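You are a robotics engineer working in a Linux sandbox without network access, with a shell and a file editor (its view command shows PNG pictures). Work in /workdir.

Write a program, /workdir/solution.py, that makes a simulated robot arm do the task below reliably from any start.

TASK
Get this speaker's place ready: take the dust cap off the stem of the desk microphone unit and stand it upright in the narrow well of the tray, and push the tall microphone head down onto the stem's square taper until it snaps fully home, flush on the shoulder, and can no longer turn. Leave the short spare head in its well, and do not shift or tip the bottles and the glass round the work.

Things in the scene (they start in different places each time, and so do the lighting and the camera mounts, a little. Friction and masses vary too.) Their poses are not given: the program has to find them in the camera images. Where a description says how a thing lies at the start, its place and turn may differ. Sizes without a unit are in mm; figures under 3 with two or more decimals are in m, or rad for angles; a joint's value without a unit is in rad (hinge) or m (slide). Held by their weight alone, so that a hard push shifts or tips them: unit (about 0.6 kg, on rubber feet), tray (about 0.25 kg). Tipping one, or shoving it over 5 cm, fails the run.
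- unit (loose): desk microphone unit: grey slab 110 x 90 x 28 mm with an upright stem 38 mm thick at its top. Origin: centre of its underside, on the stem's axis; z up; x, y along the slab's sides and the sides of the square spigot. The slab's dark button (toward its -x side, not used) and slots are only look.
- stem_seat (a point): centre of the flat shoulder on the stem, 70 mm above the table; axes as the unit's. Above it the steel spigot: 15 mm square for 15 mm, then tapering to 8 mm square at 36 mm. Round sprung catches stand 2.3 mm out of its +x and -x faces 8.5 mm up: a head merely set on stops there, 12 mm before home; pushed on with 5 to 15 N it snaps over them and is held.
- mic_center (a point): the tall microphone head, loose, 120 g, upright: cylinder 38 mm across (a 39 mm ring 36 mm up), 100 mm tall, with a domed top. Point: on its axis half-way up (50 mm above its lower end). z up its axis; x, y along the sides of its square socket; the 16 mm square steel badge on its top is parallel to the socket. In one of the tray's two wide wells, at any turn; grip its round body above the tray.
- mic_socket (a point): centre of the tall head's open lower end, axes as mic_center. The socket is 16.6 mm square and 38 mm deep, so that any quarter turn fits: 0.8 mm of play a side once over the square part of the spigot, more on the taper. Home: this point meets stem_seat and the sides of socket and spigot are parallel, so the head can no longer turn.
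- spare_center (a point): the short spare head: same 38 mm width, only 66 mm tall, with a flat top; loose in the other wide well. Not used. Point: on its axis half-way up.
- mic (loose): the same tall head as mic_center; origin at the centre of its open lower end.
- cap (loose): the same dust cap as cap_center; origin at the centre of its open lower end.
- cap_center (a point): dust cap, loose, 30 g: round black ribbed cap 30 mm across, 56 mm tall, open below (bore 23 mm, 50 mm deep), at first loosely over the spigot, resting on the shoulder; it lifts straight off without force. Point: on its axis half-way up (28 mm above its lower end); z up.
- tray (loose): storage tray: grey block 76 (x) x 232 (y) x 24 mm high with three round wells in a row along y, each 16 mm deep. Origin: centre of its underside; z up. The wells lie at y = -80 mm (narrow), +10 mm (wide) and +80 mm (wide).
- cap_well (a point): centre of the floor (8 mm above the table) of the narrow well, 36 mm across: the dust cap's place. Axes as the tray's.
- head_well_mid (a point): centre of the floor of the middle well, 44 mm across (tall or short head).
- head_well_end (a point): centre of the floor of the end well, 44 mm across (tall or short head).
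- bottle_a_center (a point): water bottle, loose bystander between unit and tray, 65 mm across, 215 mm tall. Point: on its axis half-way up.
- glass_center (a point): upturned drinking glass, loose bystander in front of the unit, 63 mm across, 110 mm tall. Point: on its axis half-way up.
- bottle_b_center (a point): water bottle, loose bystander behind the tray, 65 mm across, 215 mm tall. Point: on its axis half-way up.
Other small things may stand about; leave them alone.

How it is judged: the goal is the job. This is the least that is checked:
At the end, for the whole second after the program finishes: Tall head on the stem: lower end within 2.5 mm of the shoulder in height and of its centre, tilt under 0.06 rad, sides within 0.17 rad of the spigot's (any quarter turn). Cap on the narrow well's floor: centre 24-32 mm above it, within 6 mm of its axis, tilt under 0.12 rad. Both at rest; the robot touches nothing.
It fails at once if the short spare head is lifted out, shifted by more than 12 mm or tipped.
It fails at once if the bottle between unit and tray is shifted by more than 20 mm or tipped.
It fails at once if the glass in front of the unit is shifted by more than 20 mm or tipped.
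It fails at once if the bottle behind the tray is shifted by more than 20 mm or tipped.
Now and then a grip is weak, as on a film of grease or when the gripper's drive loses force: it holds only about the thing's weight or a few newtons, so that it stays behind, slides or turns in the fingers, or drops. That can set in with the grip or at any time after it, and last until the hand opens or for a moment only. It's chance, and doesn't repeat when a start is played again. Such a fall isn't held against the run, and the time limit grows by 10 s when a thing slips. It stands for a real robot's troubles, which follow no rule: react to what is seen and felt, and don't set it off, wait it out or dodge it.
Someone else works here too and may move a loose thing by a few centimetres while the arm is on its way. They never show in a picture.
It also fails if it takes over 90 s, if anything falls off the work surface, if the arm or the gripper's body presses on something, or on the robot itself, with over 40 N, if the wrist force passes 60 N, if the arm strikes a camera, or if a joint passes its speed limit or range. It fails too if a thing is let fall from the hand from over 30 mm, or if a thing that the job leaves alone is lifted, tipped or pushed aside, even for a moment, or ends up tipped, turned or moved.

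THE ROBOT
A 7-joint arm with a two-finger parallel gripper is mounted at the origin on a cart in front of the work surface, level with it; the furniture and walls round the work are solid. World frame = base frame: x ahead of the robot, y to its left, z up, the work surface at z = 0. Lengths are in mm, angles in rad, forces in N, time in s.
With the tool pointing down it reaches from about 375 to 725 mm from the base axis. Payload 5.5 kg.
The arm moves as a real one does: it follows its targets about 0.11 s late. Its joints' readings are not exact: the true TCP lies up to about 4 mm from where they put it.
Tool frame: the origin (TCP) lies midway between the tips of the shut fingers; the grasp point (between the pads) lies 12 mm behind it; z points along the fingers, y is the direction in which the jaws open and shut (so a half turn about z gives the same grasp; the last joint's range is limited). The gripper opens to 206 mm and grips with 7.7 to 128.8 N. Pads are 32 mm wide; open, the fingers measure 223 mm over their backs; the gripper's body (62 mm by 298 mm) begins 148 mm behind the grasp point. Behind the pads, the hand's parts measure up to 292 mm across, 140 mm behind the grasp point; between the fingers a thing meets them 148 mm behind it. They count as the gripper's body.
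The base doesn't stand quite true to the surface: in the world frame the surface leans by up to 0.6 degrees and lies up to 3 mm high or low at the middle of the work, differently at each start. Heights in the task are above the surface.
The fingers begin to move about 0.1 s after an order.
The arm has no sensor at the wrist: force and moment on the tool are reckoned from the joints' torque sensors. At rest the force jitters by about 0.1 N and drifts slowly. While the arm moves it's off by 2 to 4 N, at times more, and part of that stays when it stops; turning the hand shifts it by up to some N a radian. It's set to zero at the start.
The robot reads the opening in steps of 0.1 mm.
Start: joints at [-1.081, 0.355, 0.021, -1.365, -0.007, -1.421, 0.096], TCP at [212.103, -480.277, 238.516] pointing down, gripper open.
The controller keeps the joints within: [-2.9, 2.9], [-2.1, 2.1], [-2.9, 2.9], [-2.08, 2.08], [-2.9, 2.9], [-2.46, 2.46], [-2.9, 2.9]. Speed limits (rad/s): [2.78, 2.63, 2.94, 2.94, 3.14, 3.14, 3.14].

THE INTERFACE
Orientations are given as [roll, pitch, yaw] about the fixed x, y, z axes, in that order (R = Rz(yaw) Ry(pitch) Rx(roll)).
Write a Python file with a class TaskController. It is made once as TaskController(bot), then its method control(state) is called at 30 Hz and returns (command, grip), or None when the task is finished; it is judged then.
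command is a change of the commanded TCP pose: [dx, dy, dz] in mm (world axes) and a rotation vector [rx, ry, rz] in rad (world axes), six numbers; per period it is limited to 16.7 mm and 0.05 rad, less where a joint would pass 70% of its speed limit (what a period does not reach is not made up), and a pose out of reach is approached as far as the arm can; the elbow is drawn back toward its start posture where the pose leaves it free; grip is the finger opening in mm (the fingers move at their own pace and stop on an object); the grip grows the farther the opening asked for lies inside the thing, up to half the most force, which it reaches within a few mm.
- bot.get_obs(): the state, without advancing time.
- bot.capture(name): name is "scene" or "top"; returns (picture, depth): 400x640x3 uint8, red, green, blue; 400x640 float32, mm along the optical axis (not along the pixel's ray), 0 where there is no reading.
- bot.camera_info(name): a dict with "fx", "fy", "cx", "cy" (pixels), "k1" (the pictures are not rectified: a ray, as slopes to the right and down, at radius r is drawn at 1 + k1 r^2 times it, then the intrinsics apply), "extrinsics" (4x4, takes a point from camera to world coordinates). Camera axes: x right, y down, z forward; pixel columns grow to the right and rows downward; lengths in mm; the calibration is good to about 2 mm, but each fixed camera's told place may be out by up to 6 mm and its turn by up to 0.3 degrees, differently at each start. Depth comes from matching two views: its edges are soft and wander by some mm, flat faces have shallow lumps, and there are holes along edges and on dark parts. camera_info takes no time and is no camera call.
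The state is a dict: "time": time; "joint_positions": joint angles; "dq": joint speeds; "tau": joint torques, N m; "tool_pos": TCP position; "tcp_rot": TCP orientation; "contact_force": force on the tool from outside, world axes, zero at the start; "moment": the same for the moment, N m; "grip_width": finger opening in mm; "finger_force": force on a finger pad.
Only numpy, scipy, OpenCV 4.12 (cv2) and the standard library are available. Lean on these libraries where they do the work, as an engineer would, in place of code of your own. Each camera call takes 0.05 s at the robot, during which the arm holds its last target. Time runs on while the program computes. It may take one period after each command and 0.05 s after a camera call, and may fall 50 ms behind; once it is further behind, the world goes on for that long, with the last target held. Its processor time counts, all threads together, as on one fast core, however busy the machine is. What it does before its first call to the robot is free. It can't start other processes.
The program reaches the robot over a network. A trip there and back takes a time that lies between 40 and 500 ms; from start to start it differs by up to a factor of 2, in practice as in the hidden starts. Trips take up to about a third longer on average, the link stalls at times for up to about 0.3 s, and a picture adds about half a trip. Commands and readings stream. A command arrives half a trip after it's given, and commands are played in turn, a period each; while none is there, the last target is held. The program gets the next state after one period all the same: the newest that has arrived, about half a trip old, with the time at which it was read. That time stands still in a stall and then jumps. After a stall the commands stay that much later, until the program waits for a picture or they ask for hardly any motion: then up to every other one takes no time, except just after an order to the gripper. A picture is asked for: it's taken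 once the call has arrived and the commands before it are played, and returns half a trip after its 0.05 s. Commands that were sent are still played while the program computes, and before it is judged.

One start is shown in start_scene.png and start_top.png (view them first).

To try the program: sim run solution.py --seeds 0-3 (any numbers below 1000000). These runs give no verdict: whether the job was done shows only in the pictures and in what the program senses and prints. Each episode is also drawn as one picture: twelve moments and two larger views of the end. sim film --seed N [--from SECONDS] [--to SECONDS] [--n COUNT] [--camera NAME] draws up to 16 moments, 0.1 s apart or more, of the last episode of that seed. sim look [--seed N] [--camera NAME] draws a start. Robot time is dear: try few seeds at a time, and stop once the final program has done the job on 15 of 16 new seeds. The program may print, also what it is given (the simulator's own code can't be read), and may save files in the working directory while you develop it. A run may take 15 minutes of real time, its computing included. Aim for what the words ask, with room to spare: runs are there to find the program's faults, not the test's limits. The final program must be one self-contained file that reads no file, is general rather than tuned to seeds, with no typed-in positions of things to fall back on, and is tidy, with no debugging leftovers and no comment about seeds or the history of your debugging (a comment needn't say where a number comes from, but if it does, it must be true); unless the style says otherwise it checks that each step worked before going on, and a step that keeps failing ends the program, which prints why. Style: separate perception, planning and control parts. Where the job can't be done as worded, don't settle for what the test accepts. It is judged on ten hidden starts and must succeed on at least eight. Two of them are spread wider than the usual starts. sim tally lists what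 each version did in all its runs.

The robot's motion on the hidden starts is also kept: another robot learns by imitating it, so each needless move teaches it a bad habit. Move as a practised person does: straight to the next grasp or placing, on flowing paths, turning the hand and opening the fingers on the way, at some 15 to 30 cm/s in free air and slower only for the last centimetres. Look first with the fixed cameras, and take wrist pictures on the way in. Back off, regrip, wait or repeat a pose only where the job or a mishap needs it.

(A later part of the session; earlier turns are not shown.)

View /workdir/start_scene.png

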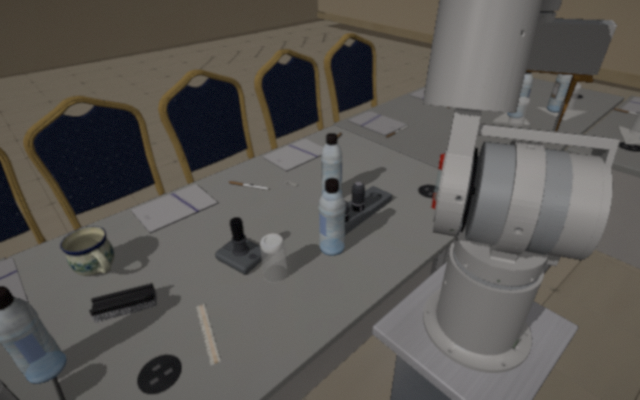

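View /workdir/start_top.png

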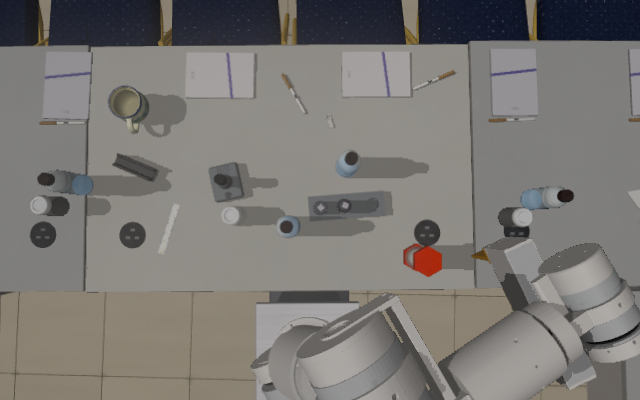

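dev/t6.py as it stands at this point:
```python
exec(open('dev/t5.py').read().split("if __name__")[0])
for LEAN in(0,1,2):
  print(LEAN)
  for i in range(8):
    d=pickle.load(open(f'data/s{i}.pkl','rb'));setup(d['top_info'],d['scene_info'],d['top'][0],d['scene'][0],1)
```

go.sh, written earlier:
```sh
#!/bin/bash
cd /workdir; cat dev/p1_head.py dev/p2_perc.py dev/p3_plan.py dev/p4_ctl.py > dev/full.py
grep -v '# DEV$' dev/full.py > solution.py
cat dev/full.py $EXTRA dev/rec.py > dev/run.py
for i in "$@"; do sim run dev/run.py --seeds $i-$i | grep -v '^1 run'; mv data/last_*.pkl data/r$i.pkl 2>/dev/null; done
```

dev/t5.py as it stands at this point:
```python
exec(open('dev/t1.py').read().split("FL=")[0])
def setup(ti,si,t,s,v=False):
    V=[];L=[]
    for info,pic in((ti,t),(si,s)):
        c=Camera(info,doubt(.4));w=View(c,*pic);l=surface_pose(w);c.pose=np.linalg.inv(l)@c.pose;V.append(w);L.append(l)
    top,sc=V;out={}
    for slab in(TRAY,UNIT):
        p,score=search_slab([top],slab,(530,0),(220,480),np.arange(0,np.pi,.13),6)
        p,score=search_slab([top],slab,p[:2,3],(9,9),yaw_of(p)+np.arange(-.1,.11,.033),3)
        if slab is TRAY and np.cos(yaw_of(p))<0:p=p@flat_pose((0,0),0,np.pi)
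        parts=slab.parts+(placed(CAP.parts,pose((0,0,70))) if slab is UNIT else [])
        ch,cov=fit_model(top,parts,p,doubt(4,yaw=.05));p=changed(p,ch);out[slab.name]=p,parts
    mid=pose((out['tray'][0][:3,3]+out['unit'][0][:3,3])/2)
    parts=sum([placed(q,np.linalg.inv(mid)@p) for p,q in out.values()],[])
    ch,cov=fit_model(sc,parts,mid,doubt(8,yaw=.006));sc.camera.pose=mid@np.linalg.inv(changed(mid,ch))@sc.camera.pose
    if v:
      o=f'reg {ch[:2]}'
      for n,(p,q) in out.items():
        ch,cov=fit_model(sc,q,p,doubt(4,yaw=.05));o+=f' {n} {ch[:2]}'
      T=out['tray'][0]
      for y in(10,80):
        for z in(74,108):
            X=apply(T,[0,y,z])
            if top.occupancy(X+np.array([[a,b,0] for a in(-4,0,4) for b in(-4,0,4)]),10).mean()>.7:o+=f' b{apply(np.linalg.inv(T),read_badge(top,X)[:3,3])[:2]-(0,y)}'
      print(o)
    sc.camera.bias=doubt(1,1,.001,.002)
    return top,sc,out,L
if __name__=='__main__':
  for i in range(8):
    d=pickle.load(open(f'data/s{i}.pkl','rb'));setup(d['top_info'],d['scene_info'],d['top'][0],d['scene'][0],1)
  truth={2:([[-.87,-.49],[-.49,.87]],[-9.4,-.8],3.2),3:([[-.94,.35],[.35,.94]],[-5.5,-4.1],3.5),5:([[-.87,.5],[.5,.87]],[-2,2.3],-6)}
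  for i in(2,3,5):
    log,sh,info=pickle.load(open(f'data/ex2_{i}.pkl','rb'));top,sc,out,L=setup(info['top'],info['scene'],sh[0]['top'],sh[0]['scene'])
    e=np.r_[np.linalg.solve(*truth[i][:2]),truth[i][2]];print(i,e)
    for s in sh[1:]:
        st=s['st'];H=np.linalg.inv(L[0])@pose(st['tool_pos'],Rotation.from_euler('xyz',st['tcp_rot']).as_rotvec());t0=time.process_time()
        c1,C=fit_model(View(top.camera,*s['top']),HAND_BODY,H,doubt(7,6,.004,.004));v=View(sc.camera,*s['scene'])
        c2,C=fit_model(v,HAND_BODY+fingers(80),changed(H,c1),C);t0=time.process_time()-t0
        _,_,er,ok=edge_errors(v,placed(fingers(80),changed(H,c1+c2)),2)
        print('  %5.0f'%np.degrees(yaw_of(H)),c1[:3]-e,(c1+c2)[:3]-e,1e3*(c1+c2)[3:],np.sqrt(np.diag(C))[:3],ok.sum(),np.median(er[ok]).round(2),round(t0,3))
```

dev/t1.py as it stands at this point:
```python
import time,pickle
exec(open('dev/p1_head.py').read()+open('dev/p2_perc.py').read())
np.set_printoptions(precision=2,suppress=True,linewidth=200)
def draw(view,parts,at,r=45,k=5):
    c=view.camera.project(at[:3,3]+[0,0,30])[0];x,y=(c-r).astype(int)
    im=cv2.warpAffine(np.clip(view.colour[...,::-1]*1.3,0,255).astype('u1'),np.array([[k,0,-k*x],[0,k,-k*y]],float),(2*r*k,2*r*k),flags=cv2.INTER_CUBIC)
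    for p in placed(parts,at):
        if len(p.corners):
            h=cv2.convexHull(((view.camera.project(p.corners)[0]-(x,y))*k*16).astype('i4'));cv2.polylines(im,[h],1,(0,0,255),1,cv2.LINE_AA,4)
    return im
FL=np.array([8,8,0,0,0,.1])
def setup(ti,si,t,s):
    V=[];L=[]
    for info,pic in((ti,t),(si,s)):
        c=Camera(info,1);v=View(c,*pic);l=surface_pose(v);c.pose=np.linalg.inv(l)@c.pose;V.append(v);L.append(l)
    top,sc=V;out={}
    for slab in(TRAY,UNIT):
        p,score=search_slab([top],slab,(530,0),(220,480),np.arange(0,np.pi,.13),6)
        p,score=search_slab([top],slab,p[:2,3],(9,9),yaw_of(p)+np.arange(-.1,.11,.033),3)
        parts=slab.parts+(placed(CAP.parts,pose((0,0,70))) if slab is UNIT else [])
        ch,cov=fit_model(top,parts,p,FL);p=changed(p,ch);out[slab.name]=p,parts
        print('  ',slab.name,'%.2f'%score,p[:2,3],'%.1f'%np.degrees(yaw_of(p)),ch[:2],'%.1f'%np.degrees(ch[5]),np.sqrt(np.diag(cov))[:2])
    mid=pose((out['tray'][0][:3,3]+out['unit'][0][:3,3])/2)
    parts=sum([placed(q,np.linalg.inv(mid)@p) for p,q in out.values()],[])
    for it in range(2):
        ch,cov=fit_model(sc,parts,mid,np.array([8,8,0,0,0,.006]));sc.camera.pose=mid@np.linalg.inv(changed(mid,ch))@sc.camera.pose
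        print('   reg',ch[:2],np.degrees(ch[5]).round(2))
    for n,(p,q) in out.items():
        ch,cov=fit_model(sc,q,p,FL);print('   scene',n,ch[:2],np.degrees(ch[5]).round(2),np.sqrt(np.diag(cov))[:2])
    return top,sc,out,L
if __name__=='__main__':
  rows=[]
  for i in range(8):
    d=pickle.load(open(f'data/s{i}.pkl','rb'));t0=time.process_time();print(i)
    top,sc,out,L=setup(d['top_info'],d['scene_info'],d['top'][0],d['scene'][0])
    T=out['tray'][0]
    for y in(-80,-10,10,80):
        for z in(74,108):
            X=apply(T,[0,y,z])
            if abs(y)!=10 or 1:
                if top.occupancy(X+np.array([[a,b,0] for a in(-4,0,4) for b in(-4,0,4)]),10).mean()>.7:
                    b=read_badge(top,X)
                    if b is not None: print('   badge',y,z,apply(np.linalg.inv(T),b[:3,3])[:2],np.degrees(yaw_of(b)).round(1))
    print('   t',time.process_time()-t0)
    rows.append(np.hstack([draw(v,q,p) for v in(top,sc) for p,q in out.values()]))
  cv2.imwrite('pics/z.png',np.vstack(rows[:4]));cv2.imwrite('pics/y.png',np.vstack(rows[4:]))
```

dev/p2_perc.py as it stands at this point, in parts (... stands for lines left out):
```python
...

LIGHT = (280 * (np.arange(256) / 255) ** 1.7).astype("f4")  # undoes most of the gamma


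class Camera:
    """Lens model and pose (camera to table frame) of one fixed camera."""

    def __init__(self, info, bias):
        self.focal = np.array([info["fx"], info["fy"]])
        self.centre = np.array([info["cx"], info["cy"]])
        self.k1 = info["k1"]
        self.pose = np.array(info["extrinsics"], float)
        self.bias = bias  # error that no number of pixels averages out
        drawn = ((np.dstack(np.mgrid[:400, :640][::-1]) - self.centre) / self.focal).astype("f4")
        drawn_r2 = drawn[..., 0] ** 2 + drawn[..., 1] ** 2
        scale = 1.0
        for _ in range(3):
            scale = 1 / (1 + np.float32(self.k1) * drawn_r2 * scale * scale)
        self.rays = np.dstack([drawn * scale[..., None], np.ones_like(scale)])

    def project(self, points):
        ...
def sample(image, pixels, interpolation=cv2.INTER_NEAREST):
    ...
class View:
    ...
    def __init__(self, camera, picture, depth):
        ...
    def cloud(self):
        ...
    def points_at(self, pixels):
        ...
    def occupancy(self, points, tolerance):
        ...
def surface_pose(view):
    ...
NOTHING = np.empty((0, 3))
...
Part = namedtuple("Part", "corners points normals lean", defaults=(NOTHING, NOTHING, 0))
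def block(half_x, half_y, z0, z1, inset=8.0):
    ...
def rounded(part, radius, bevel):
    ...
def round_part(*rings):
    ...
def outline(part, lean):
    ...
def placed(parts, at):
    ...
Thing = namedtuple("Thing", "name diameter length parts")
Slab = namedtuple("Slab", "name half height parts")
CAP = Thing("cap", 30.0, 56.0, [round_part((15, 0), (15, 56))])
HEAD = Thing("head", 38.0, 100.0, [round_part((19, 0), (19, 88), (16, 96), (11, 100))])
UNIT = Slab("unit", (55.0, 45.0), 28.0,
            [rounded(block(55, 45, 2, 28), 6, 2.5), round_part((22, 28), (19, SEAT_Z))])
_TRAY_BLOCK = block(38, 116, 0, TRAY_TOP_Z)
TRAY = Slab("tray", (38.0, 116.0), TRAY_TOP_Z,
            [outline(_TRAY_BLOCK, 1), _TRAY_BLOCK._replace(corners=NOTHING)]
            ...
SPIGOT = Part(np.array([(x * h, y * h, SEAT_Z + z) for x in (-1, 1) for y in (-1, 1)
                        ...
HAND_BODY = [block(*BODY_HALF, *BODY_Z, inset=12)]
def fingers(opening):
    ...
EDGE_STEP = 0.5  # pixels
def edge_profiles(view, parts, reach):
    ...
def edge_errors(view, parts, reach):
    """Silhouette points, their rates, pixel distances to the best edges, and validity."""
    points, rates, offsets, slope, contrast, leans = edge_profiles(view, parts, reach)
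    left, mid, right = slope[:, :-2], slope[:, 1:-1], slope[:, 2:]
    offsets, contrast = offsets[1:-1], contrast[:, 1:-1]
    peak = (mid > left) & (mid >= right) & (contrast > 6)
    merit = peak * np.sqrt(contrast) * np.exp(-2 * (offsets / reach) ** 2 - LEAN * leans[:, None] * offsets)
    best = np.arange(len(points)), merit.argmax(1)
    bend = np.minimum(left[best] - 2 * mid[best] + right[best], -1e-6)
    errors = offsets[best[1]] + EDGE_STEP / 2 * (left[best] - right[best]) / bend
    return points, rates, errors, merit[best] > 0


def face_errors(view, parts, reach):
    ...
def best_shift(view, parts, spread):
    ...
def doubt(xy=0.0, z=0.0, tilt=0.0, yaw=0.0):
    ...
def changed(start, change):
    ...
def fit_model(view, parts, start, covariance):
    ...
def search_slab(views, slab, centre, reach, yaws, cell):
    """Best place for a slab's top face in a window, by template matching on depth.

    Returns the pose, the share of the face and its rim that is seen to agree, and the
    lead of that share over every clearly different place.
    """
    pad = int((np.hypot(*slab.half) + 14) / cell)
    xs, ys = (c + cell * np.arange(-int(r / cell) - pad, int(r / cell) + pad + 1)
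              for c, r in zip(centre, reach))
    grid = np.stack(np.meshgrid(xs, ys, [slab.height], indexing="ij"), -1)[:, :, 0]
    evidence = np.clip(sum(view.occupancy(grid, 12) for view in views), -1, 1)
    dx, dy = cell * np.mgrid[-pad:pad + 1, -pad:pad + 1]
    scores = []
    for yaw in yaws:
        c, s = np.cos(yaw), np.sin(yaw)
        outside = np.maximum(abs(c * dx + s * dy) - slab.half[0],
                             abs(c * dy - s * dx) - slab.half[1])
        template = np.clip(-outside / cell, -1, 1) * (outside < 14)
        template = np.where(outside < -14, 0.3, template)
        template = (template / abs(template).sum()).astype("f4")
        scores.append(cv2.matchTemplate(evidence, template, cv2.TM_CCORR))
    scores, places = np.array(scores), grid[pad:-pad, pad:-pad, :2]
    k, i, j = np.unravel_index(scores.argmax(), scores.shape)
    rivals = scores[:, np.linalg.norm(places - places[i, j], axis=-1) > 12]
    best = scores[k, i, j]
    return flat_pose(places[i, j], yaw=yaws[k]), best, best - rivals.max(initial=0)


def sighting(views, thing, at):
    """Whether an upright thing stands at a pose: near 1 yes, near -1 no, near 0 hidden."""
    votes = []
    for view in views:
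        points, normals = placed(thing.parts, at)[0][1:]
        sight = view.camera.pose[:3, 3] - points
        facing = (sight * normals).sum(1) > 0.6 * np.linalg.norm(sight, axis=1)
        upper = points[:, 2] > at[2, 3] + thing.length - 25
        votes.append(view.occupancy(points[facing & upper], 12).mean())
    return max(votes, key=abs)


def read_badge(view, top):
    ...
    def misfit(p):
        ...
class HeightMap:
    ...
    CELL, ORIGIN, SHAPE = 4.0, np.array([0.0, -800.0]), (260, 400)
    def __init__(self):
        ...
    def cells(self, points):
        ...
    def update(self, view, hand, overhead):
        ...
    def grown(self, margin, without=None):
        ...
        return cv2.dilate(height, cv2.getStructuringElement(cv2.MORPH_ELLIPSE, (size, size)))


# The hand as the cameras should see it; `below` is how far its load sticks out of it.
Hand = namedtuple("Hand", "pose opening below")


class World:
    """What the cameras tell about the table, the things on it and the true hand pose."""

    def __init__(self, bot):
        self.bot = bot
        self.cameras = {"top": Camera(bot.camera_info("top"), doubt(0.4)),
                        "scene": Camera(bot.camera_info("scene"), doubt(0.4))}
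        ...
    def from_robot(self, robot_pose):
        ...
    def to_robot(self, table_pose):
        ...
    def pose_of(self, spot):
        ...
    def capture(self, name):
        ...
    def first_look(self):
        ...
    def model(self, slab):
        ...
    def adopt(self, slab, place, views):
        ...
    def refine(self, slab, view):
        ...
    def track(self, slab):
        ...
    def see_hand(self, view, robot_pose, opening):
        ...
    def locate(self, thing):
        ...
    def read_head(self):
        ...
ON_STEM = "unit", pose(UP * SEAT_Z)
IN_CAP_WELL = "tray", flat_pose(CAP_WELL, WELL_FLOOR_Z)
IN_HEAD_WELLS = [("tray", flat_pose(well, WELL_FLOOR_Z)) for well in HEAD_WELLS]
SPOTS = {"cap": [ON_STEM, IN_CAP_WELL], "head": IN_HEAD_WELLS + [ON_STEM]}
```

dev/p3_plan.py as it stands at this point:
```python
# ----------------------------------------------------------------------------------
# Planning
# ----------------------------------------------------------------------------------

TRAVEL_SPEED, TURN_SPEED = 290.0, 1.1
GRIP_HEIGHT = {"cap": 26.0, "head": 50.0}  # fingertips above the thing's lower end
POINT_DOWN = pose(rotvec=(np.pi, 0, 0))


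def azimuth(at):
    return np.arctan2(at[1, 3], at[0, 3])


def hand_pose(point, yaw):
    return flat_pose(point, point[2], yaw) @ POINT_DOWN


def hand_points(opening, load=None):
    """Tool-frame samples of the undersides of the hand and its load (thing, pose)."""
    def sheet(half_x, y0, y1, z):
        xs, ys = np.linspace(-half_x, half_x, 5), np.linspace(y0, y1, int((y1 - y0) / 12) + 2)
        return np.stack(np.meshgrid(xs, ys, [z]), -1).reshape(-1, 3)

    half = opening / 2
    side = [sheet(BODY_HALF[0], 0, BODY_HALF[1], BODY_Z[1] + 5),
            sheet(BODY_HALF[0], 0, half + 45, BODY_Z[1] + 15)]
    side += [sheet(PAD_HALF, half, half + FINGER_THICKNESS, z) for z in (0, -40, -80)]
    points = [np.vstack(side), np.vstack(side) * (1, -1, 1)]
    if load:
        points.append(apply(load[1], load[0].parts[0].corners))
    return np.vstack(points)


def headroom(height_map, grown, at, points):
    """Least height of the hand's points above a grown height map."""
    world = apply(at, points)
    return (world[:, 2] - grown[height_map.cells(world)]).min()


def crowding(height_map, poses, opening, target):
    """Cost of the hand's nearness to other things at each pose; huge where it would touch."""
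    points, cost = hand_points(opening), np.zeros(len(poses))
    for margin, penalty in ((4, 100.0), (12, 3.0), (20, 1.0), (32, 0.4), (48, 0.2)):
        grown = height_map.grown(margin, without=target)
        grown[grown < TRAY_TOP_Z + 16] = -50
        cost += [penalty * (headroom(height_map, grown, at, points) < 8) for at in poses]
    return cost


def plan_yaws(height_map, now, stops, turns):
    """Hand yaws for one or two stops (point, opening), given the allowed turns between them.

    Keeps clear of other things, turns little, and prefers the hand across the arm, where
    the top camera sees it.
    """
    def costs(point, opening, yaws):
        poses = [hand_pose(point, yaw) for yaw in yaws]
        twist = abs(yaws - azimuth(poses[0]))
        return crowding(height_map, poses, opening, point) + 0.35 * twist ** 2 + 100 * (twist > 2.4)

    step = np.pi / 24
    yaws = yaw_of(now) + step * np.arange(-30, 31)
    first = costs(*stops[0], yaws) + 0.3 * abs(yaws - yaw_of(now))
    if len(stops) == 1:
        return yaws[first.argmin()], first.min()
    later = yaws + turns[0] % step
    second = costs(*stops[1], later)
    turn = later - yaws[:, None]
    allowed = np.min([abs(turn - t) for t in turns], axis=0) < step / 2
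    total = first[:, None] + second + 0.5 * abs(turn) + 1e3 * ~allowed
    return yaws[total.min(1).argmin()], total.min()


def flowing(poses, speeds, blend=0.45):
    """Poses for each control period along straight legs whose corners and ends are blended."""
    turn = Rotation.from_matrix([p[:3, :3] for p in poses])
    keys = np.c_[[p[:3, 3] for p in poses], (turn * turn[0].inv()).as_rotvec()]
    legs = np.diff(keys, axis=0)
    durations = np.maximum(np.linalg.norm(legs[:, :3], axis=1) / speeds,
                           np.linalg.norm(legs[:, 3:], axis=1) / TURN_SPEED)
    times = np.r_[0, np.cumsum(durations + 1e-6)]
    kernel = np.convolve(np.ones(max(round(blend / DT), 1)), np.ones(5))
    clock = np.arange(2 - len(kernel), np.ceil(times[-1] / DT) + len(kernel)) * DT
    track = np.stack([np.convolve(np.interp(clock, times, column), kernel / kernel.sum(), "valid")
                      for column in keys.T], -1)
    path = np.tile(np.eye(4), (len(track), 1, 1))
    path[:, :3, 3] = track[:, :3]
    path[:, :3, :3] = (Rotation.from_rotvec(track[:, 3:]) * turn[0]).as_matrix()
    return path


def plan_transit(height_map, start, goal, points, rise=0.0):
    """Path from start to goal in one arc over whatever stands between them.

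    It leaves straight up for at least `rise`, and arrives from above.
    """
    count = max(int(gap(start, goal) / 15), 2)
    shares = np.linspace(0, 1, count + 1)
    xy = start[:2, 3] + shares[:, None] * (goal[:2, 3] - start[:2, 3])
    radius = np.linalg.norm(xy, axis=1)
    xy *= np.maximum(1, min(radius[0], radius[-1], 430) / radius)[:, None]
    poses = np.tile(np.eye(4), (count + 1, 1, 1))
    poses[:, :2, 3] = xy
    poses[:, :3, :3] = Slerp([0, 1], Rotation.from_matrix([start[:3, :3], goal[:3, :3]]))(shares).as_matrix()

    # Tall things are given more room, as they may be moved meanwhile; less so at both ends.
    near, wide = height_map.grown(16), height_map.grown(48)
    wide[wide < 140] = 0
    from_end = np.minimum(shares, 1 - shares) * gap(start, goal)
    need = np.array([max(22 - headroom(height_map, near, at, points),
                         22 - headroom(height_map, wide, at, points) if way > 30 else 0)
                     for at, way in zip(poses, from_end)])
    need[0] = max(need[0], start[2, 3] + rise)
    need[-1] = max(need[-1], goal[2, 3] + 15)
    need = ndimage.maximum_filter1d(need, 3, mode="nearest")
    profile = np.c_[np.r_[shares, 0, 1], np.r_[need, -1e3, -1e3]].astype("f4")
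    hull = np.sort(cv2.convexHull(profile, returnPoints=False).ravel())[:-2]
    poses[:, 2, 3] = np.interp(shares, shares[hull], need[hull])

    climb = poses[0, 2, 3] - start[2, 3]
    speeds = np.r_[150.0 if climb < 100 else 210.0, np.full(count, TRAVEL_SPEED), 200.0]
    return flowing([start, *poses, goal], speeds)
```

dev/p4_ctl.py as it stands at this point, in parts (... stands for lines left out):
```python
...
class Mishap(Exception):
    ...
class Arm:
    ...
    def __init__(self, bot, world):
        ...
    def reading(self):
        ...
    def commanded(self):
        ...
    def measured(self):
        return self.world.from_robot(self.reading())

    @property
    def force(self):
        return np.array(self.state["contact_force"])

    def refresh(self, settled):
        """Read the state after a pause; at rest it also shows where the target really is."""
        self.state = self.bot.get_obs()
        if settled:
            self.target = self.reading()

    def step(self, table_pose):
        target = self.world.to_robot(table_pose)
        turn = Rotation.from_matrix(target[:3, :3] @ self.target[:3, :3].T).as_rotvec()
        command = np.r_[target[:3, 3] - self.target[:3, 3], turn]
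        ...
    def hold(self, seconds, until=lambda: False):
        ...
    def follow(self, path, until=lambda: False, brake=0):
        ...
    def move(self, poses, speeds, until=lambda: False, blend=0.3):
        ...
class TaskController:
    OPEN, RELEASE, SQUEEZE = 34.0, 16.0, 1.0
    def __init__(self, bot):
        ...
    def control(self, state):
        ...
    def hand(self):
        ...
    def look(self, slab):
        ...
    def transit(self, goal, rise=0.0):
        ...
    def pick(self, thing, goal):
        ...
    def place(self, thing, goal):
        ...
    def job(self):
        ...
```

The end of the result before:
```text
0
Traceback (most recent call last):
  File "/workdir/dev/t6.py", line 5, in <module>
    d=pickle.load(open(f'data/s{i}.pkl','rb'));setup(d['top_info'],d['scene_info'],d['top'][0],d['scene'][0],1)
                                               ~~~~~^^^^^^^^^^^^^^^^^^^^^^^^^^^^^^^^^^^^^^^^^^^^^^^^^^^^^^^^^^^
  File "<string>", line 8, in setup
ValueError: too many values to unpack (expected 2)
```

```bash
cd /workdir; sed -i 's/p,score=search/p,score,_=search/' dev/t5.py; OPENBLAS_NUM_THREADS=1 python3 dev/t6.py
```

```text
0
reg [-10.86  -1.7 ] tray [-0.64  1.26] unit [ 0.14 -0.42] b[-0.25  0.23] b[-0.17  0.79]
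reg [ 6.36 -4.22] tray [0.04 0.46] unit [ 1.19 -1.93] b[-0.11  2.42] b[-0.85  1.76]
reg [-8.    4.36] tray [0.13 1.32] unit [-0.08 -0.01] b[ 0.44 -0.3 ] b[-0.38 -0.02]
reg [-0.88  8.94] tray [-0.51 -0.8 ] unit [ 0.95 -0.21] b[-1.99 -1.1 ] b[-0.85 -0.88]
reg [ 6.91 -1.83] tray [-0.24 -2.19] unit [-0.46  0.37] b[ 0.46 -0.55] b[-0.71 -0.55]
reg [ 5.65 -0.64] tray [-0.24 -0.55] unit [0.17 0.32] b[ 1.68 -1.43] b[ 0.47 -1.51]
reg [4.23 4.71] tray [ 0.04 -1.33] unit [-0.14  0.42] b[ 0.16 -2.2 ] b[-0.72 -2.45]
reg [-4.39 -1.27] tray [-0.16  0.94] unit [ 0.95 -2.79] b[0.12 1.02] b[0.86 0.84]
1
reg [-11.41  -1.89] tray [-0.9   0.44] unit [ 0.26 -0.33] b[-1.62 -0.49] b[-0.91  0.07]
reg [ 6.42 -6.71] tray [-0.02 -0.39] unit [0.8  0.25] b[-0.26 -0.95] b[-0.74 -1.6 ]
reg [-9.02  4.44] tray [0.47 1.92] unit [ 0.17 -0.27] b[-0.96 -0.15] b[-0.72  0.14]
reg [1.53 7.34] tray [-0.12 -0.84] unit [-0.7   1.26] b[ 1.61 -1.31] b[ 1.69 -1.05]
reg [ 6.16 -1.93] tray [-0.22 -1.7 ] unit [-0.45  0.4 ] b[-0.88 -0.6 ] b[-0.59 -0.59]
reg [ 4.77 -0.27] tray [-0.32 -0.34] unit [0.38 0.25] b[-0.15 -1.21] b[-1.16 -1.28]
reg [4.28 5.22] tray [ 0.02 -0.11] unit [0.04 0.05] b[ 0.19 -0.22] b[-0.78 -0.47]
reg [-4.97 -1.82] tray [-0.11  0.7 ] unit [ 1.17 -2.33] b[-0.99  0.44] b[-0.32  0.26]
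2
reg [-11.4   -1.92] tray [-0.88  0.37] unit [ 0.24 -0.32] b[-1.61 -0.58] b[-0.9  -0.02]
reg [ 6.42 -6.69] tray [-0.03 -0.38] unit [0.79 0.28] b[-0.25 -0.95] b[-0.72 -1.6 ]
reg [-9.02  4.39] tray [0.44 1.91] unit [ 0.16 -0.23] b[-0.94 -0.16] b[-0.69  0.13]
reg [1.52 7.24] tray [-0.12 -0.7 ] unit [-0.7   1.34] b[ 1.6  -1.28] b[ 1.73 -1.02]
reg [ 6.16 -1.92] tray [-0.21 -1.71] unit [-0.46  0.43] b[-0.88 -0.6 ] b[-0.58 -0.59]
reg [ 4.76 -0.3 ] tray [-0.31 -0.3 ] unit [0.46 0.23] b[-0.13 -1.17] b[-1.17 -1.24]
reg [4.28 5.25] tray [ 0.01 -0.04] unit [ 0.11 -0.  ] b[ 0.22 -0.11] b[-0.77 -0.37]
reg [-4.91 -1.83] tray [-0.12  0.7 ] unit [ 1.12 -2.33] b[-0.96  0.43] b[-0.33  0.26]
```

```bash
cd /workdir; python3 - <<'E'
s=open('dev/p2_perc.py').read()
s=s.replace("LEAN=1.0\n","").replace("LEAN * leans","leans")
s=s.replace("view.occupancy(grid, 12)","view.occupancy(grid, view.camera.depth_tolerance)")
s=s.replace("def __init__(self, info, bias):","def __init__(self, info, depth_tolerance):").replace("        self.bias = bias  # error","        self.depth_tolerance = depth_tolerance\n        self.bias = doubt(0.4)  # error")
s=s[:s.index('class World:')]+'''# Where a thing is: the name of the slab that carries it (or None) and its pose on that.
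Spot = namedtuple("Spot", "carrier local")
ON_STEM = Spot("unit", pose(UP * SEAT_Z))
IN_CAP_WELL = Spot("tray", flat_pose(CAP_WELL, WELL_FLOOR_Z))
IN_HEAD_WELLS = [Spot("tray", flat_pose(well, WELL_FLOOR_Z)) for well in HEAD_WELLS]
SLABS = {"tray": TRAY, "unit": UNIT}


class World:
    """What the cameras tell about the table, the things on it and the true hand pose."""

    def __init__(self, bot):
        self.bot = bot
        self.cameras = {"top": Camera(bot.camera_info("top"), 12),
                        "scene": Camera(bot.camera_info("scene"), 8)}
        self.map = HeightMap()
        self.views = {}  # the pictures taken at the present stop
        self.table = np.eye(4)  # table frame in the robot's frame
        self.hand_error, self.hand_doubt = np.zeros(6), doubt(7, 6, 0.004, 0.004)
        self.hand_seen_at = None
        self.slabs, self.slab_doubts = {}, {}
        self.spots = {}

    def from_robot(self, robot_pose):
        return changed(np.linalg.inv(self.table) @ robot_pose, self.hand_error)

    def to_robot(self, table_pose):
        return self.table @ changed(table_pose, -self.hand_error)

    def pose_of(self, spot):
        return self.slabs[spot.carrier] @ spot.local if spot.carrier else spot.local

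    def capture(self, name):
        self.views[name] = View(self.cameras[name], *self.bot.capture(name))
        return self.views[name]

    def first_look(self):
        """Find the table and the parts, and bring both cameras into one frame."""
        top, scene = self.capture("top"), self.capture("scene")
        for view in (scene, top):
            self.table = surface_pose(view)
            view.camera.pose = np.linalg.inv(self.table) @ view.camera.pose
        self.spots["cap"] = ON_STEM
        for slab in (TRAY, UNIT):
            place, score, _ = search_slab([top], slab, (530, 0), (240, 500),
                                          np.arange(0, np.pi, 0.13), 6)
            if score < 0.5:
                raise Failure(f"the {slab.name} is not to be seen")
            if slab is TRAY:
                place = max((place, place @ flat_pose((0, 0), yaw=np.pi)), key=lambda tray: sum(
                    height_at(top, (tray @ spot.local)[:2, 3], 75) for spot in IN_HEAD_WELLS))
            self.slabs[slab.name], self.slab_doubts[slab.name] = self.measure(slab, place, [top])
        for thing in (CAP, HEAD):
            if not self.locate(thing):
                raise Failure(f"the {thing.name} is not to be seen")

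        middle = pose((self.slabs["tray"][:3, 3] + self.slabs["unit"][:3, 3]) / 2)
        parts = [part for slab in (TRAY, UNIT) for part in
                 placed(self.model(slab), np.linalg.inv(middle) @ self.slabs[slab.name])]
        change = fit_model(scene, parts, middle, doubt(8, yaw=0.006))[0]
        scene.camera.pose = middle @ np.linalg.inv(changed(middle, change)) @ scene.camera.pose
        scene.camera.bias = doubt(1.0, 1.0, 0.001, 0.002)

    def model(self, slab):
        """A slab's parts with those of the things known to stand on it."""
        parts = list(slab.parts)
        for thing in (CAP, HEAD):
            spot = self.spots.get(thing.name)
            if spot and spot.carrier == slab.name:
                parts += placed(thing.parts, spot.local)
        return parts

    def measure(self, slab, rough, views):
        """A slab's pose and its covariance, from these views alone."""
        yaws = yaw_of(rough) + np.linspace(-0.1, 0.1, 7)
        at = search_slab(views, slab, rough[:2, 3], (6, 6), yaws, 3)[0]
        covariance = doubt(5, yaw=0.05)
        for view in views:
            change, covariance = fit_model(view, self.model(slab), at, covariance)
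            at = changed(at, change)
        return at, covariance

    def track(self, slab):
        """Follow a slab in the present views; False if too little of it shows to be sure."""
        name, views, old = slab.name, list(self.views.values()), self.slabs[slab.name]
        yaws = yaw_of(old) + np.linspace(-0.48, 0.48, 13)
        place, score, lead = search_slab(views, slab, old[:2, 3], (80, 80), yaws, 4)
        print("  track", name, list(self.views), "%.2f %.3f" % (score, lead), (place - old)[:2, 3])  # DEV
        if score < 0.12 or lead < 0.02:
            return False
        top = self.views.get("top")
        clear = top and search_slab([top], slab, place[:2, 3], (0, 0), [yaw_of(place)], 4)[1] > 0.6
        if not clear and gap(place, old) < 7 and abs(wrap(yaw_of(place) - yaw_of(old))) < 0.1:
            return True
        at, covariance = self.measure(slab, place, [top] if clear else views)
        change = np.r_[at[:3, 3] - old[:3, 3], 0, 0, wrap(yaw_of(at) - yaw_of(old))]
        moved = gap(at, old) > (2.5 if clear else 4.5) or abs(change[5]) > 0.06
        print("    ->", change[:2], round(np.degrees(change[5]), 1), np.sqrt(np.diag(covariance))[:2], clear, "MOVED" if moved else "")  # DEV
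        if moved:
            self.slabs[name] = at
            return np.trace(covariance[:2, :2]) < 2.5 ** 2
        if clear:
            self.slabs[name] = changed(old, change / 2)
        return True

    def see_hand(self, name, robot_pose, opening):
        """Update the difference between the hand's true pose and the robot's reading."""
        at = self.from_robot(robot_pose)
        if self.hand_seen_at is not None:
            drift = 0.2 + gap(at, self.hand_seen_at) / 250
            self.hand_doubt = self.hand_doubt + doubt(drift, drift, drift / 1200, drift / 1200)
        self.hand_seen_at = at
        parts = HAND_BODY + (fingers(opening) if name == "scene" else [])
        change, self.hand_doubt = fit_model(self.views[name], parts, at, self.hand_doubt)
        self.hand_error = self.hand_error + change
        print("  hand", name, self.hand_error[:3].round(1), (1e3 * self.hand_error[3:]).round(1), np.sqrt(np.diag(self.hand_doubt))[:3].round(1))  # DEV

    def see_load(self, thing, at):
        """Pose of a held, upright thing that may have slid from `at`; None if it is hidden."""
        view = self.views["scene"]
        facing = view.camera.pose[:3, 3] - at[:3, 3]
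        facing = np.arctan2(facing[1], facing[0]) + np.linspace(-0.5, 0.5, 5)
        wall = thing.diameter / 2 * np.c_[np.cos(facing), np.sin(facing), 0 * facing]
        heights = np.arange(-50, 26, 2.0)
        there = view.occupancy(at[:3, 3] + wall + heights[:, None, None] * UP, 10).mean(1)
        step = np.convolve(there, np.r_[np.ones(5), -np.ones(5)] / 10, "valid")
        if step.max() < 0.5:
            print("  load hidden %.2f" % step.max())  # DEV
            return None
        rough = shifted(at, UP * (heights[step.argmax() + 5] - 1))
        change, covariance = fit_model(view, thing.parts, rough, doubt(3, 4, 0.04))
        seen = changed(rough, change)
        print("  load %.2f" % step.max(), (rough - at)[2, 3], (seen - at)[:3, 3], change[3:5], np.sqrt(np.diag(covariance))[:5])  # DEV
        return seen

    def is_at(self, thing, spot):
        """True or False by the present views, or None if the place is hidden."""
        vote = sighting(self.views.values(), thing, self.pose_of(spot))
        print("  sight", thing.name, spot.carrier, "%.2f" % vote)  # DEV
        return None if abs(vote) < 0.4 else vote > 0

    def head_lift(self):
        """How far above home a head on the stem stands in the scene view; None if hidden."""
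        home = self.pose_of(ON_STEM)
        lifts = np.arange(0, 37, 6)
        votes = [sighting([self.views["scene"]], HEAD, shifted(home, UP * lift))
                 - sighting([self.views["scene"]], HEAD, shifted(home, UP * (lift + 22)))
                 for lift in lifts]
        if max(votes) < 0.8:
            return None
        start = shifted(home, UP * lifts[np.argmax(votes)])
        change, covariance = fit_model(self.views["scene"], HEAD.parts, start, doubt(1, 8))
        print("  lift", np.array(votes), change[:3], covariance[2, 2] ** .5)  # DEV
        return lifts[np.argmax(votes)] + change[2] if covariance[2, 2] < 2.5 ** 2 else None

    def locate(self, thing):
        """Find a thing in the present top view; False if it is not to be seen."""
        top, stem = self.views["top"], self.pose_of(ON_STEM)
        if thing is CAP:
            spots = [IN_CAP_WELL, ON_STEM]
        else:
            lift = height_at(top, stem[:2, 3], SEAT_Z + HEAD.length + 12) - SEAT_Z - HEAD.length
            spots = IN_HEAD_WELLS + [Spot("unit", pose(UP * (SEAT_Z + np.clip(lift, 0, 38))))]
        for spot in spots:
            if sighting([top], thing, self.pose_of(spot)) > 0.5:
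                self.spots[thing.name] = spot
                return thing is CAP or self.read_head()
        return False

    def read_head(self):
        """Take the upright head's exact place and turn from its badge."""
        spot = self.spots["head"]
        at = self.pose_of(spot)
        badge = read_badge(self.views["top"], apply(at, UP * HEAD.length))
        if badge is not None:
            local = spot.local @ np.linalg.inv(at) @ shifted(badge, -UP * HEAD.length)
            self.spots["head"] = Spot(spot.carrier, local)
            print("  badge", local[:3, 3].round(1), np.degrees(wrap(yaw_of(local), np.pi / 2)).round(1))  # DEV
        return badge is not None


'''
s=s.replace('''def sighting(''','''def height_at(view, xy, guess):
    """Height of the surface that a view shows round a point."""
    points = np.r_[xy, guess] + 3 * np.mgrid[-2:3, -2:3, :1].reshape(3, -1).T
    seen, valid = view.points_at(view.camera.project(points)[0])
    return np.median(seen[valid, 2]) if valid.any() else 0.0


def sighting(''')
import re
s=re.sub(r'SPIGOT = Part.*\n.*\n','',s)
open('dev/p2_perc.py','w').write(s)

s=open('dev/p3_plan.py').read()
s=s.replace('"head": 50.0','"head": 54.0')
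open('dev/p3_plan.py','w').write(s)

s=open('dev/p4_ctl.py').read()
s=s.replace('''    def refresh(self, settled):
        """Read the state after a pause; at rest it also shows where the target really is."""
        self.state = self.bot.get_obs()
        if settled:
''','''    @property
    def wrench(self):
        return np.r_[self.state["contact_force"], self.state["moment"]]

    def empty(self):
        """Whether the fingers have closed to where they were sent, on nothing."""
        return self.state["finger_force"] < 0.05 and self.state["grip_width"] < self.grip + 0.25

    def refresh(self, tolerance=np.inf):
        """Read the state after a pause, and adopt it as the target if that is off by more."""
        self.state = self.bot.get_obs()
        if np.linalg.norm((self.target - self.reading())[:3, 3]) > tolerance:
''')
s=s[:s.index('class TaskController')]+'''GOALS = {"cap": IN_CAP_WELL, "head": ON_STEM}
OPEN_BY, RELEASE_BY = 34.0, 16.0  # opening beyond a thing's width
# The arm is stiff and its force reading late, so the grip is kept light enough for the
# pads to slide, well below the wrist's limit, if the load meets something hard.
SQUEEZE = {"cap": 0.6, "head": 0.8}
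HOME_FORCE, TOUCH_FORCE, BUMP_FORCE = 17.0, 6.0, 20.0
MOMENT_ORIGIN = np.array([0.0, 0.0, -325.0])  # in the tool frame
MAX_MISHAPS, MAX_TRIES = 6, 4


class TaskController:
    """Runs the job as one generator of commands."""

    def __init__(self, bot):
        self.world = World(bot)
        self.arm = Arm(bot, self.world)
        self.load = None  # (thing, its pose in the tool frame)
        self.done = set()  # names of the things put in their places
        self.confirmed = set()  # and seen there since
        self.felt_home = False
        self.commands = self.job()

    def control(self, state):
        self.arm.state = state
        try:
            return next(self.commands), self.arm.grip
        except StopIteration:
            return None
        except Failure as reason:
            print(f"giving up: {reason}")
            return None

    def job(self):
        self.world.first_look()
        self.arm.refresh(0)
        self.world.map.update(self.world.views["top"], self.hand(), overhead=True)
        for _ in range(MAX_MISHAPS):
            try:
                for thing in (CAP, HEAD):
                    if thing.name not in self.done:
                        yield from self.pick(thing)
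                        yield from (self.stow_cap() if thing is CAP else self.seat_head())
                yield from self.final_check()
                print("done")
                return
            except Mishap as mishap:
                print(f"{self.arm.state['time']:.1f} s: {mishap}")
                trouble = mishap
            yield from self.survey()
            if len(self.confirmed) == 2:
                print("done")
                return
        raise Failure(f"too many mishaps, the last: {trouble}")

    # Looking

    def hand(self):
        below = 0.0
        if self.load:
            below = apply(self.load[1], self.load[0].parts[0].corners)[:, 2].max() + 25
        return Hand(self.arm.measured, self.arm.state["grip_width"], below)

    def look(self, slab):
        """Check on a slab from above it; the top camera joins in where it is needed."""
        world, arm = self.world, self.arm
        yield from arm.hold(0.1)
        world.views = {}
        world.capture("scene")
        arm.refresh()
        print("%.1f look" % arm.state["time"], (arm.target - arm.reading())[:3, 3].round(1))  # DEV
        reading, opening = arm.reading(), arm.state["grip_width"]
        calibrated = world.hand_seen_at is not None and gap(world.hand_seen_at, arm.commanded) < 180
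        if calibrated and not self.load and "cap" in self.done and world.track(slab):
            sure = True
        else:
            world.capture("top")
            arm.refresh(4)
            world.see_hand("top", arm.reading(), opening)
            world.see_hand("scene", reading, opening)
            world.map.update(world.views["top"], self.hand(), overhead=True)
            sure = {name: world.track(each) for name, each in SLABS.items()}[slab.name]
        world.map.update(world.views["scene"], self.hand(), overhead=False)
        if "cap" in self.done - self.confirmed and world.is_at(CAP, IN_CAP_WELL):
            self.confirmed.add("cap")
        return sure

    def stand_aside(self, side):
        """Swing the arm out of the top camera's way, and look at the work from there."""
        world, arm = self.world, self.arm
        now = arm.commanded
        bearing = np.clip(azimuth(now) + 0.7 * side, -1.15, 1.15)
        point = np.r_[500 * np.cos(bearing), 500 * np.sin(bearing), 0]
        yaw = yaw_of(now) + bearing - azimuth(now)
        goal = shifted(now, point - now[:3, 3]) if self.load else hand_pose(point, yaw)
        points = hand_points(arm.grip, self.load)
        lowest = 25 - headroom(world.map, world.map.grown(48), goal, points)
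        yield from self.transit(shifted(goal, UP * max(lowest, 200)), rise=60)
        world.views = {}
        world.capture("top")
        arm.refresh()
        world.map.update(world.views["top"], self.hand(), overhead=True)
        return {name: world.track(slab) for name, slab in SLABS.items()}

    def outer_side(self):
        middle = np.mean([azimuth(at) for at in self.world.slabs.values()])
        return 1 if azimuth(self.arm.commanded) > middle else -1

    def survey(self):
        """After a mishap: find out afresh where the cap and the head are."""
        world = self.world
        if self.load:
            yield from self.release()
        missing, side = [CAP, HEAD], self.outer_side()
        world.spots = {}
        for swing in (side, -3 * side):
            yield from self.stand_aside(swing)
            missing = [thing for thing in missing if not world.locate(thing)]
            if not missing:
                break
        else:
            raise Failure(f"the {missing[0].name} is not to be found")
        head = world.spots["head"]
        self.done = {"cap"} if world.spots["cap"] is IN_CAP_WELL else set()
        if head.carrier == "unit" and head.local[2, 3] < SEAT_Z + 6 and self.felt_home:
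            self.done.add("head")
        self.confirmed = set(self.done)

    def final_check(self):
        world, arm = self.world, self.arm
        if self.confirmed >= {"head"}:
            yield from arm.move([shifted(arm.commanded, UP * 60)], 150.0)
        else:
            clear = SEAT_Z + HEAD.length + 30
            yield from arm.move([shifted(arm.commanded, UP * (clear - arm.commanded[2, 3]))], 150.0)
        world.views = {}
        world.capture("scene")
        if "head" not in self.confirmed:
            lift = world.head_lift()
            print("  lift", lift, self.felt_home)  # DEV
            if lift is None and not self.felt_home or lift is not None and lift > (6 if self.felt_home else 2):
                self.felt_home = False
                raise Mishap("the head does not seem to be home")
        if "cap" not in self.confirmed and not world.is_at(CAP, IN_CAP_WELL):
            raise Mishap("the cap has not been seen in its well")

    # Moving

    def transit(self, goal, rise=0.0):
        arm = self.arm
        points = hand_points(arm.grip, self.load)
        path = plan_transit(self.world.map, arm.commanded, goal, points, rise)
        start = arm.force

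        def trouble():
            return self.load and arm.empty() or np.linalg.norm(arm.force - start) > BUMP_FORCE

        if (yield from arm.follow(path, trouble, brake=8)):
            self.check_load()
            print("the arm has bumped into something")
            yield from arm.move([shifted(arm.measured, UP * 25)], 100.0)
            yield from arm.follow(plan_transit(self.world.map, arm.commanded, shifted(goal, UP * 20), points, 20))

    def check_load(self):
        if self.load and self.arm.empty():
            raise Mishap(f"the {self.load[0].name} has slipped out of the fingers")

    def hover(self, slab, aim, rise):
        """Go to the pose that `aim()` gives, look, and follow if the slab has been moved."""
        yield from self.transit(aim(), rise)
        if not (yield from self.look(slab)):
            print(f"the {slab.name} is hidden from here")
            if not (yield from self.stand_aside(self.outer_side()))[slab.name]:
                raise Failure(f"the {slab.name} is not to be seen")
            yield from self.transit(aim())
            yield from self.look(slab)
        goal, now = aim(), self.arm.commanded
        if gap(goal, now) > 8 or abs(wrap(yaw_of(goal) - yaw_of(now))) > 0.15:
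            print("  follow", (goal - now)[:3, 3], yaw_of(goal) - yaw_of(now))  # DEV
            yield from self.transit(goal)
        self.check_load()

    def clear_yaw(self, yaw, stops, turns=None):
        """The yaw chosen before, while it is still clear of other things; else a new one."""
        (point, opening), height_map = stops[0], self.world.map
        if yaw is not None and crowding(height_map, [hand_pose(point, yaw)], opening, point)[0] < 3:
            return yaw
        yaw, cost = plan_yaws(height_map, self.arm.commanded, stops, turns)
        print("  yaw %.2f cost %.2f" % (yaw, cost), point)  # DEV
        if cost >= 100:
            raise Failure("there is no room for the hand")
        return yaw

    # Handling

    def pick(self, thing):
        world, arm = self.world, self.arm
        spot, height, yaw = world.spots[thing.name], GRIP_HEIGHT[thing.name], None
        arm_opening = thing.diameter + OPEN_BY

        def aim():
            nonlocal yaw
            at, to = world.pose_of(spot), world.pose_of(GOALS[thing.name])
            if thing is HEAD:
                turns = wrap(yaw_of(to) - yaw_of(at), np.pi / 2) + np.pi / 2 * np.arange(-1, 2)
            else:
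                turns = np.pi / 24 * np.arange(-18, 19)
            stops = [(apply(at, UP * height), arm_opening),
                     (apply(to, UP * height), thing.diameter + RELEASE_BY)]
            yaw = self.clear_yaw(yaw, stops, turns)
            return hand_pose(apply(at, UP * (thing.length + 22)), yaw)

        arm.grip = arm_opening
        yield from self.hover(SLABS[spot.carrier], aim, rise=45 if arm.commanded[2, 3] < 100 else 0)
        if world.is_at(thing, spot) is False:
            raise Mishap(f"the {thing.name} is not where it was")
        at, start = world.pose_of(spot), arm.force
        legs = [hand_pose(apply(at, UP * z), yaw) for z in (thing.length + 12, height)]
        if (yield from arm.move(legs, 110.0, lambda: (arm.force - start)[2] > 14, blend=0.4)):
            yield from arm.move([legs[0]], 150.0, blend=0.1)
            raise Mishap(f"the fingers have struck something beside the {thing.name}")

        arm.grip = thing.diameter - SQUEEZE[thing.name]
        gripped = yield from arm.hold(1.5, lambda: arm.state["grip_width"] < thing.diameter + 1.5)
        yield from arm.hold(0.5, lambda: arm.state["finger_force"] > 6)
        self.load = thing, np.linalg.inv(arm.measured) @ at
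        self.load[1][1, 3] = 0  # the closing jaws centre it
        print("%.1f gripped" % arm.state["time"], arm.state["grip_width"], arm.state["finger_force"], (arm.force - start), (arm.measured - arm.commanded)[:3, 3])  # DEV
        if not gripped or arm.empty():
            raise Mishap(f"the fingers have not closed on the {thing.name}")
        del world.spots[thing.name]

    def release(self):
        self.arm.grip = self.load[0].diameter + RELEASE_BY
        self.load = None
        yield from self.arm.hold(0.3)

    def check_grasp(self):
        """Correct the load's pose in the hand if the picture shows that it has slipped."""
        thing, held = self.load
        at = self.arm.measured @ held
        seen = self.world.see_load(thing, at)
        if seen is not None and abs(seen[2, 3] - at[2, 3]) > 4:
            print(f"the {thing.name} has slid in the fingers")
            self.load = thing, np.linalg.inv(self.arm.measured) @ shifted(at, UP * (seen - at)[2, 3])

    def lower(self, goal, stages, limit):
        """Lower the load through (height, speed) stages above a goal pose of the hand.

        If the push passes `limit` it stops.  Returns the height at which it was resisted
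        (or None), and the direction from the load's axis to the point of contact.
        """
        arm, start, onset = self.arm, self.arm.wrench, None

        def resisted():
            nonlocal onset
            push = (arm.wrench - start)[2]
            if push < TOUCH_FORCE * 0.7 or onset is None:
                onset = (arm.measured - goal)[2, 3]
            return push > limit or arm.empty()

        heights, speeds = np.transpose(stages)
        stopped = yield from arm.move([shifted(goal, UP * z) for z in heights], speeds, resisted)
        self.check_load()
        if not stopped:
            return None, None
        force, moment = np.split(arm.wrench - start, 2)
        lever = (arm.measured @ self.load[1])[:3, 3] - apply(arm.measured, MOMENT_ORIGIN)
        moment = 1000 * moment - np.cross(lever, force)
        contact = np.array([-moment[1], moment[0], 0]) / force[2]
        print("%.1f  resisted at %.1f" % (arm.state["time"], onset), force, contact)  # DEV
        return onset, contact / np.linalg.norm(contact)

    def back_out(self, goal, height, clear, slab):
        """Lift a load that was stopped at `height`; the pads have slid down it meanwhile."""
        thing, held = self.load
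        slid = max(height - (self.arm.commanded - goal)[2, 3] - 2, 0)
        self.load = thing, shifted(held, -UP * slid)
        yield from self.arm.move([shifted(goal, UP * (clear - slid))], 120.0, blend=0.15)
        yield from self.look(slab)
        self.check_load()

    def stow_cap(self):
        world, yaw, nudge = self.world, None, np.zeros(3)
        depth = TRAY_TOP_Z - WELL_FLOOR_Z

        def goal():
            nonlocal yaw
            well = world.pose_of(IN_CAP_WELL)[:3, 3] + nudge
            yaw = self.clear_yaw(yaw, [(well + UP * self.load[1][2, 3], CAP.diameter + RELEASE_BY)])
            return hand_pose(well, yaw) @ pose(-self.load[1][:3, 3])

        yield from self.hover(TRAY, lambda: shifted(goal(), UP * (depth + 42)), rise=70)
        for tries_left in reversed(range(MAX_TRIES)):
            self.check_grasp()
            target = goal()
            stages = (depth + 28, 90), (depth + 7, 80), (1, 30)
            height, towards = yield from self.lower(target, stages, TOUCH_FORCE)
            if height is None or height < depth / 2 or not tries_left:
                break
            print("the cap has met the rim of the well")
            nudge = nudge - 2.5 * towards
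            yield from self.back_out(target, height, depth + 35, TRAY)
        yield from self.release()
        world.spots["cap"] = IN_CAP_WELL
        self.done.add("cap")

    def seat_head(self):
        world, arm, nudge = self.world, self.arm, np.zeros(3)

        def goal():
            seat, head = world.pose_of(ON_STEM), arm.commanded @ self.load[1]
            yaw = yaw_of(head) + wrap(yaw_of(seat) - yaw_of(head), np.pi / 2)
            return flat_pose(seat[:2, 3] + nudge[:2], SEAT_Z, yaw) @ np.linalg.inv(self.load[1])

        stages = [(SPIGOT_LENGTH + 16, 60), (SPIGOT_LENGTH + 5, 55), (16, 25), (2.5, 14), (-7, 4)]
        lift = (arm.commanded - goal())[2, 3]
        if gap(arm.commanded, goal()) < 8 and lift < 16:
            stages = [(z, speed) for z, speed in stages if z < lift]
            target = shifted(arm.commanded, -UP * lift)
            height, _ = yield from self.lower(target, stages, HOME_FORCE)
        else:
            yield from self.hover(UNIT, lambda: shifted(goal(), UP * (SPIGOT_LENGTH + 28)), rise=55)
            for _ in range(MAX_TRIES):
                self.check_grasp()
                target = goal()
                height, towards = yield from self.lower(target, stages, HOME_FORCE)
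                if height is None or height < SPIGOT_LENGTH - 6:
                    break
                print("the head has met the tip of the spigot")
                nudge = nudge + 4 * towards
                yield from self.back_out(target, height, SPIGOT_LENGTH + 25, UNIT)
            else:
                raise Failure("the head does not go onto the spigot")
        self.felt_home = height is not None and abs(height) < 4.5
        yield from self.release()
        world.spots["head"] = ON_STEM
        self.done.add("head")
'''
open('dev/p4_ctl.py','w').write(s)
E
dev/go.sh 1 2 3 4
```

```text
seed 1: ran (2.17 s, 0.06 s of it while the program computed)
  peaks (forces smoothed over 0.04 s; joint_speed as a share of its limit): {'wrist_N': 0.09, 'joint_speed': 0.0}
  printed:
    Traceback (most recent call last):
      File "/workdir/dev/run.py", line 1189, in control
        try: r = super().control(st)
                 ~~~~~~~~~~~~~~~^^^^
      File "/workdir/dev/run.py", line 862, in control
        return next(self.commands), self.arm.grip
               ~~~~^^^^^^^^^^^^^^^
      File "/workdir/dev/run.py", line 870, in job
        self.world.first_look()
        ~~~~~~~~~~~~~~~~~~~~~^^
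      File "/workdir/dev/run.py", line 507, in first_look
        if not self.locate(thing):
               ~~~~~~~~~~~^^^^^^^
      File "/workdir/dev/run.py", line 618, in locate
        if sighting([top], thing, self.pose_of(spot)) > 0.5:
           ~~~~~~~~^^^^^^^^^^^^^^^^^^^^^^^^^^^^^^^^^^
      File "/workdir/dev/run.py", line 372, in sighting
        points, normals = placed(thing.parts, at)[0][1:]
        ^^^^^^^^^^^^^^^
    ValueError: too many values to unpack (expected 2)
seed 2: ran (2.16 s)
  peaks (forces smoothed over 0.04 s; joint_speed as a share of its limit): {'wrist_N': 0.08, 'joint_speed': 0.0}
  printed:
    Traceback (most recent call last):
      File "/workdir/dev/run.py", line 1189, in control
        try: r = super().control(st)
                 ~~~~~~~~~~~~~~~^^^^
      File "/workdir/dev/run.py", line 862, in control
        return next(self.commands), self.arm.grip
               ~~~~^^^^^^^^^^^^^^^
      File "/workdir/dev/run.py", line 870, in job
        self.world.first_look()
        ~~~~~~~~~~~~~~~~~~~~~^^
      File "/workdir/dev/run.py", line 507, in first_look
        if not self.locate(thing):
               ~~~~~~~~~~~^^^^^^^
      File "/workdir/dev/run.py", line 618, in locate
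        if sighting([top], thing, self.pose_of(spot)) > 0.5:
           ~~~~~~~~^^^^^^^^^^^^^^^^^^^^^^^^^^^^^^^^^^
      File "/workdir/dev/run.py", line 372, in sighting
        points, normals = placed(thing.parts, at)[0][1:]
        ^^^^^^^^^^^^^^^
    ValueError: too many values to unpack (expected 2)
seed 3: ran (2.33 s)
  peaks (forces smoothed over 0.04 s; joint_speed as a share of its limit): {'wrist_N': 0.03, 'joint_speed': 0.0}
  printed:
    Traceback (most recent call last):
      File "/workdir/dev/run.py", line 1189, in control
        try: r = super().control(st)
                 ~~~~~~~~~~~~~~~^^^^
      File "/workdir/dev/run.py", line 862, in control
        return next(self.commands), self.arm.grip
               ~~~~^^^^^^^^^^^^^^^
      File "/workdir/dev/run.py", line 870, in job
        self.world.first_look()
        ~~~~~~~~~~~~~~~~~~~~~^^
      File "/workdir/dev/run.py", line 507, in first_look
        if not self.locate(thing):
               ~~~~~~~~~~~^^^^^^^
      File "/workdir/dev/run.py", line 618, in locate
        if sighting([top], thing, self.pose_of(spot)) > 0.5:
           ~~~~~~~~^^^^^^^^^^^^^^^^^^^^^^^^^^^^^^^^^^
      File "/workdir/dev/run.py", line 372, in sighting
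        points, normals = placed(thing.parts, at)[0][1:]
        ^^^^^^^^^^^^^^^
    ValueError: too many values to unpack (expected 2)
seed 4: ran (2.1 s, 0.05 s of it while the program computed)
  peaks (forces smoothed over 0.04 s; joint_speed as a share of its limit): {'wrist_N': 0.03, 'joint_speed': 0.0}
  printed:
    Traceback (most recent call last):
      File "/workdir/dev/run.py", line 1189, in control
        try: r = super().control(st)
                 ~~~~~~~~~~~~~~~^^^^
      File "/workdir/dev/run.py", line 862, in control
        return next(self.commands), self.arm.grip
               ~~~~^^^^^^^^^^^^^^^
      File "/workdir/dev/run.py", line 870, in job
        self.world.first_look()
        ~~~~~~~~~~~~~~~~~~~~~^^
      File "/workdir/dev/run.py", line 507, in first_look
        if not self.locate(thing):
               ~~~~~~~~~~~^^^^^^^
      File "/workdir/dev/run.py", line 618, in locate
        if sighting([top], thing, self.pose_of(spot)) > 0.5:
           ~~~~~~~~^^^^^^^^^^^^^^^^^^^^^^^^^^^^^^^^^^
      File "/workdir/dev/run.py", line 372, in sighting
        points, normals = placed(thing.parts, at)[0][1:]
        ^^^^^^^^^^^^^^^
    ValueError: too many values to unpack (expected 2)
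```

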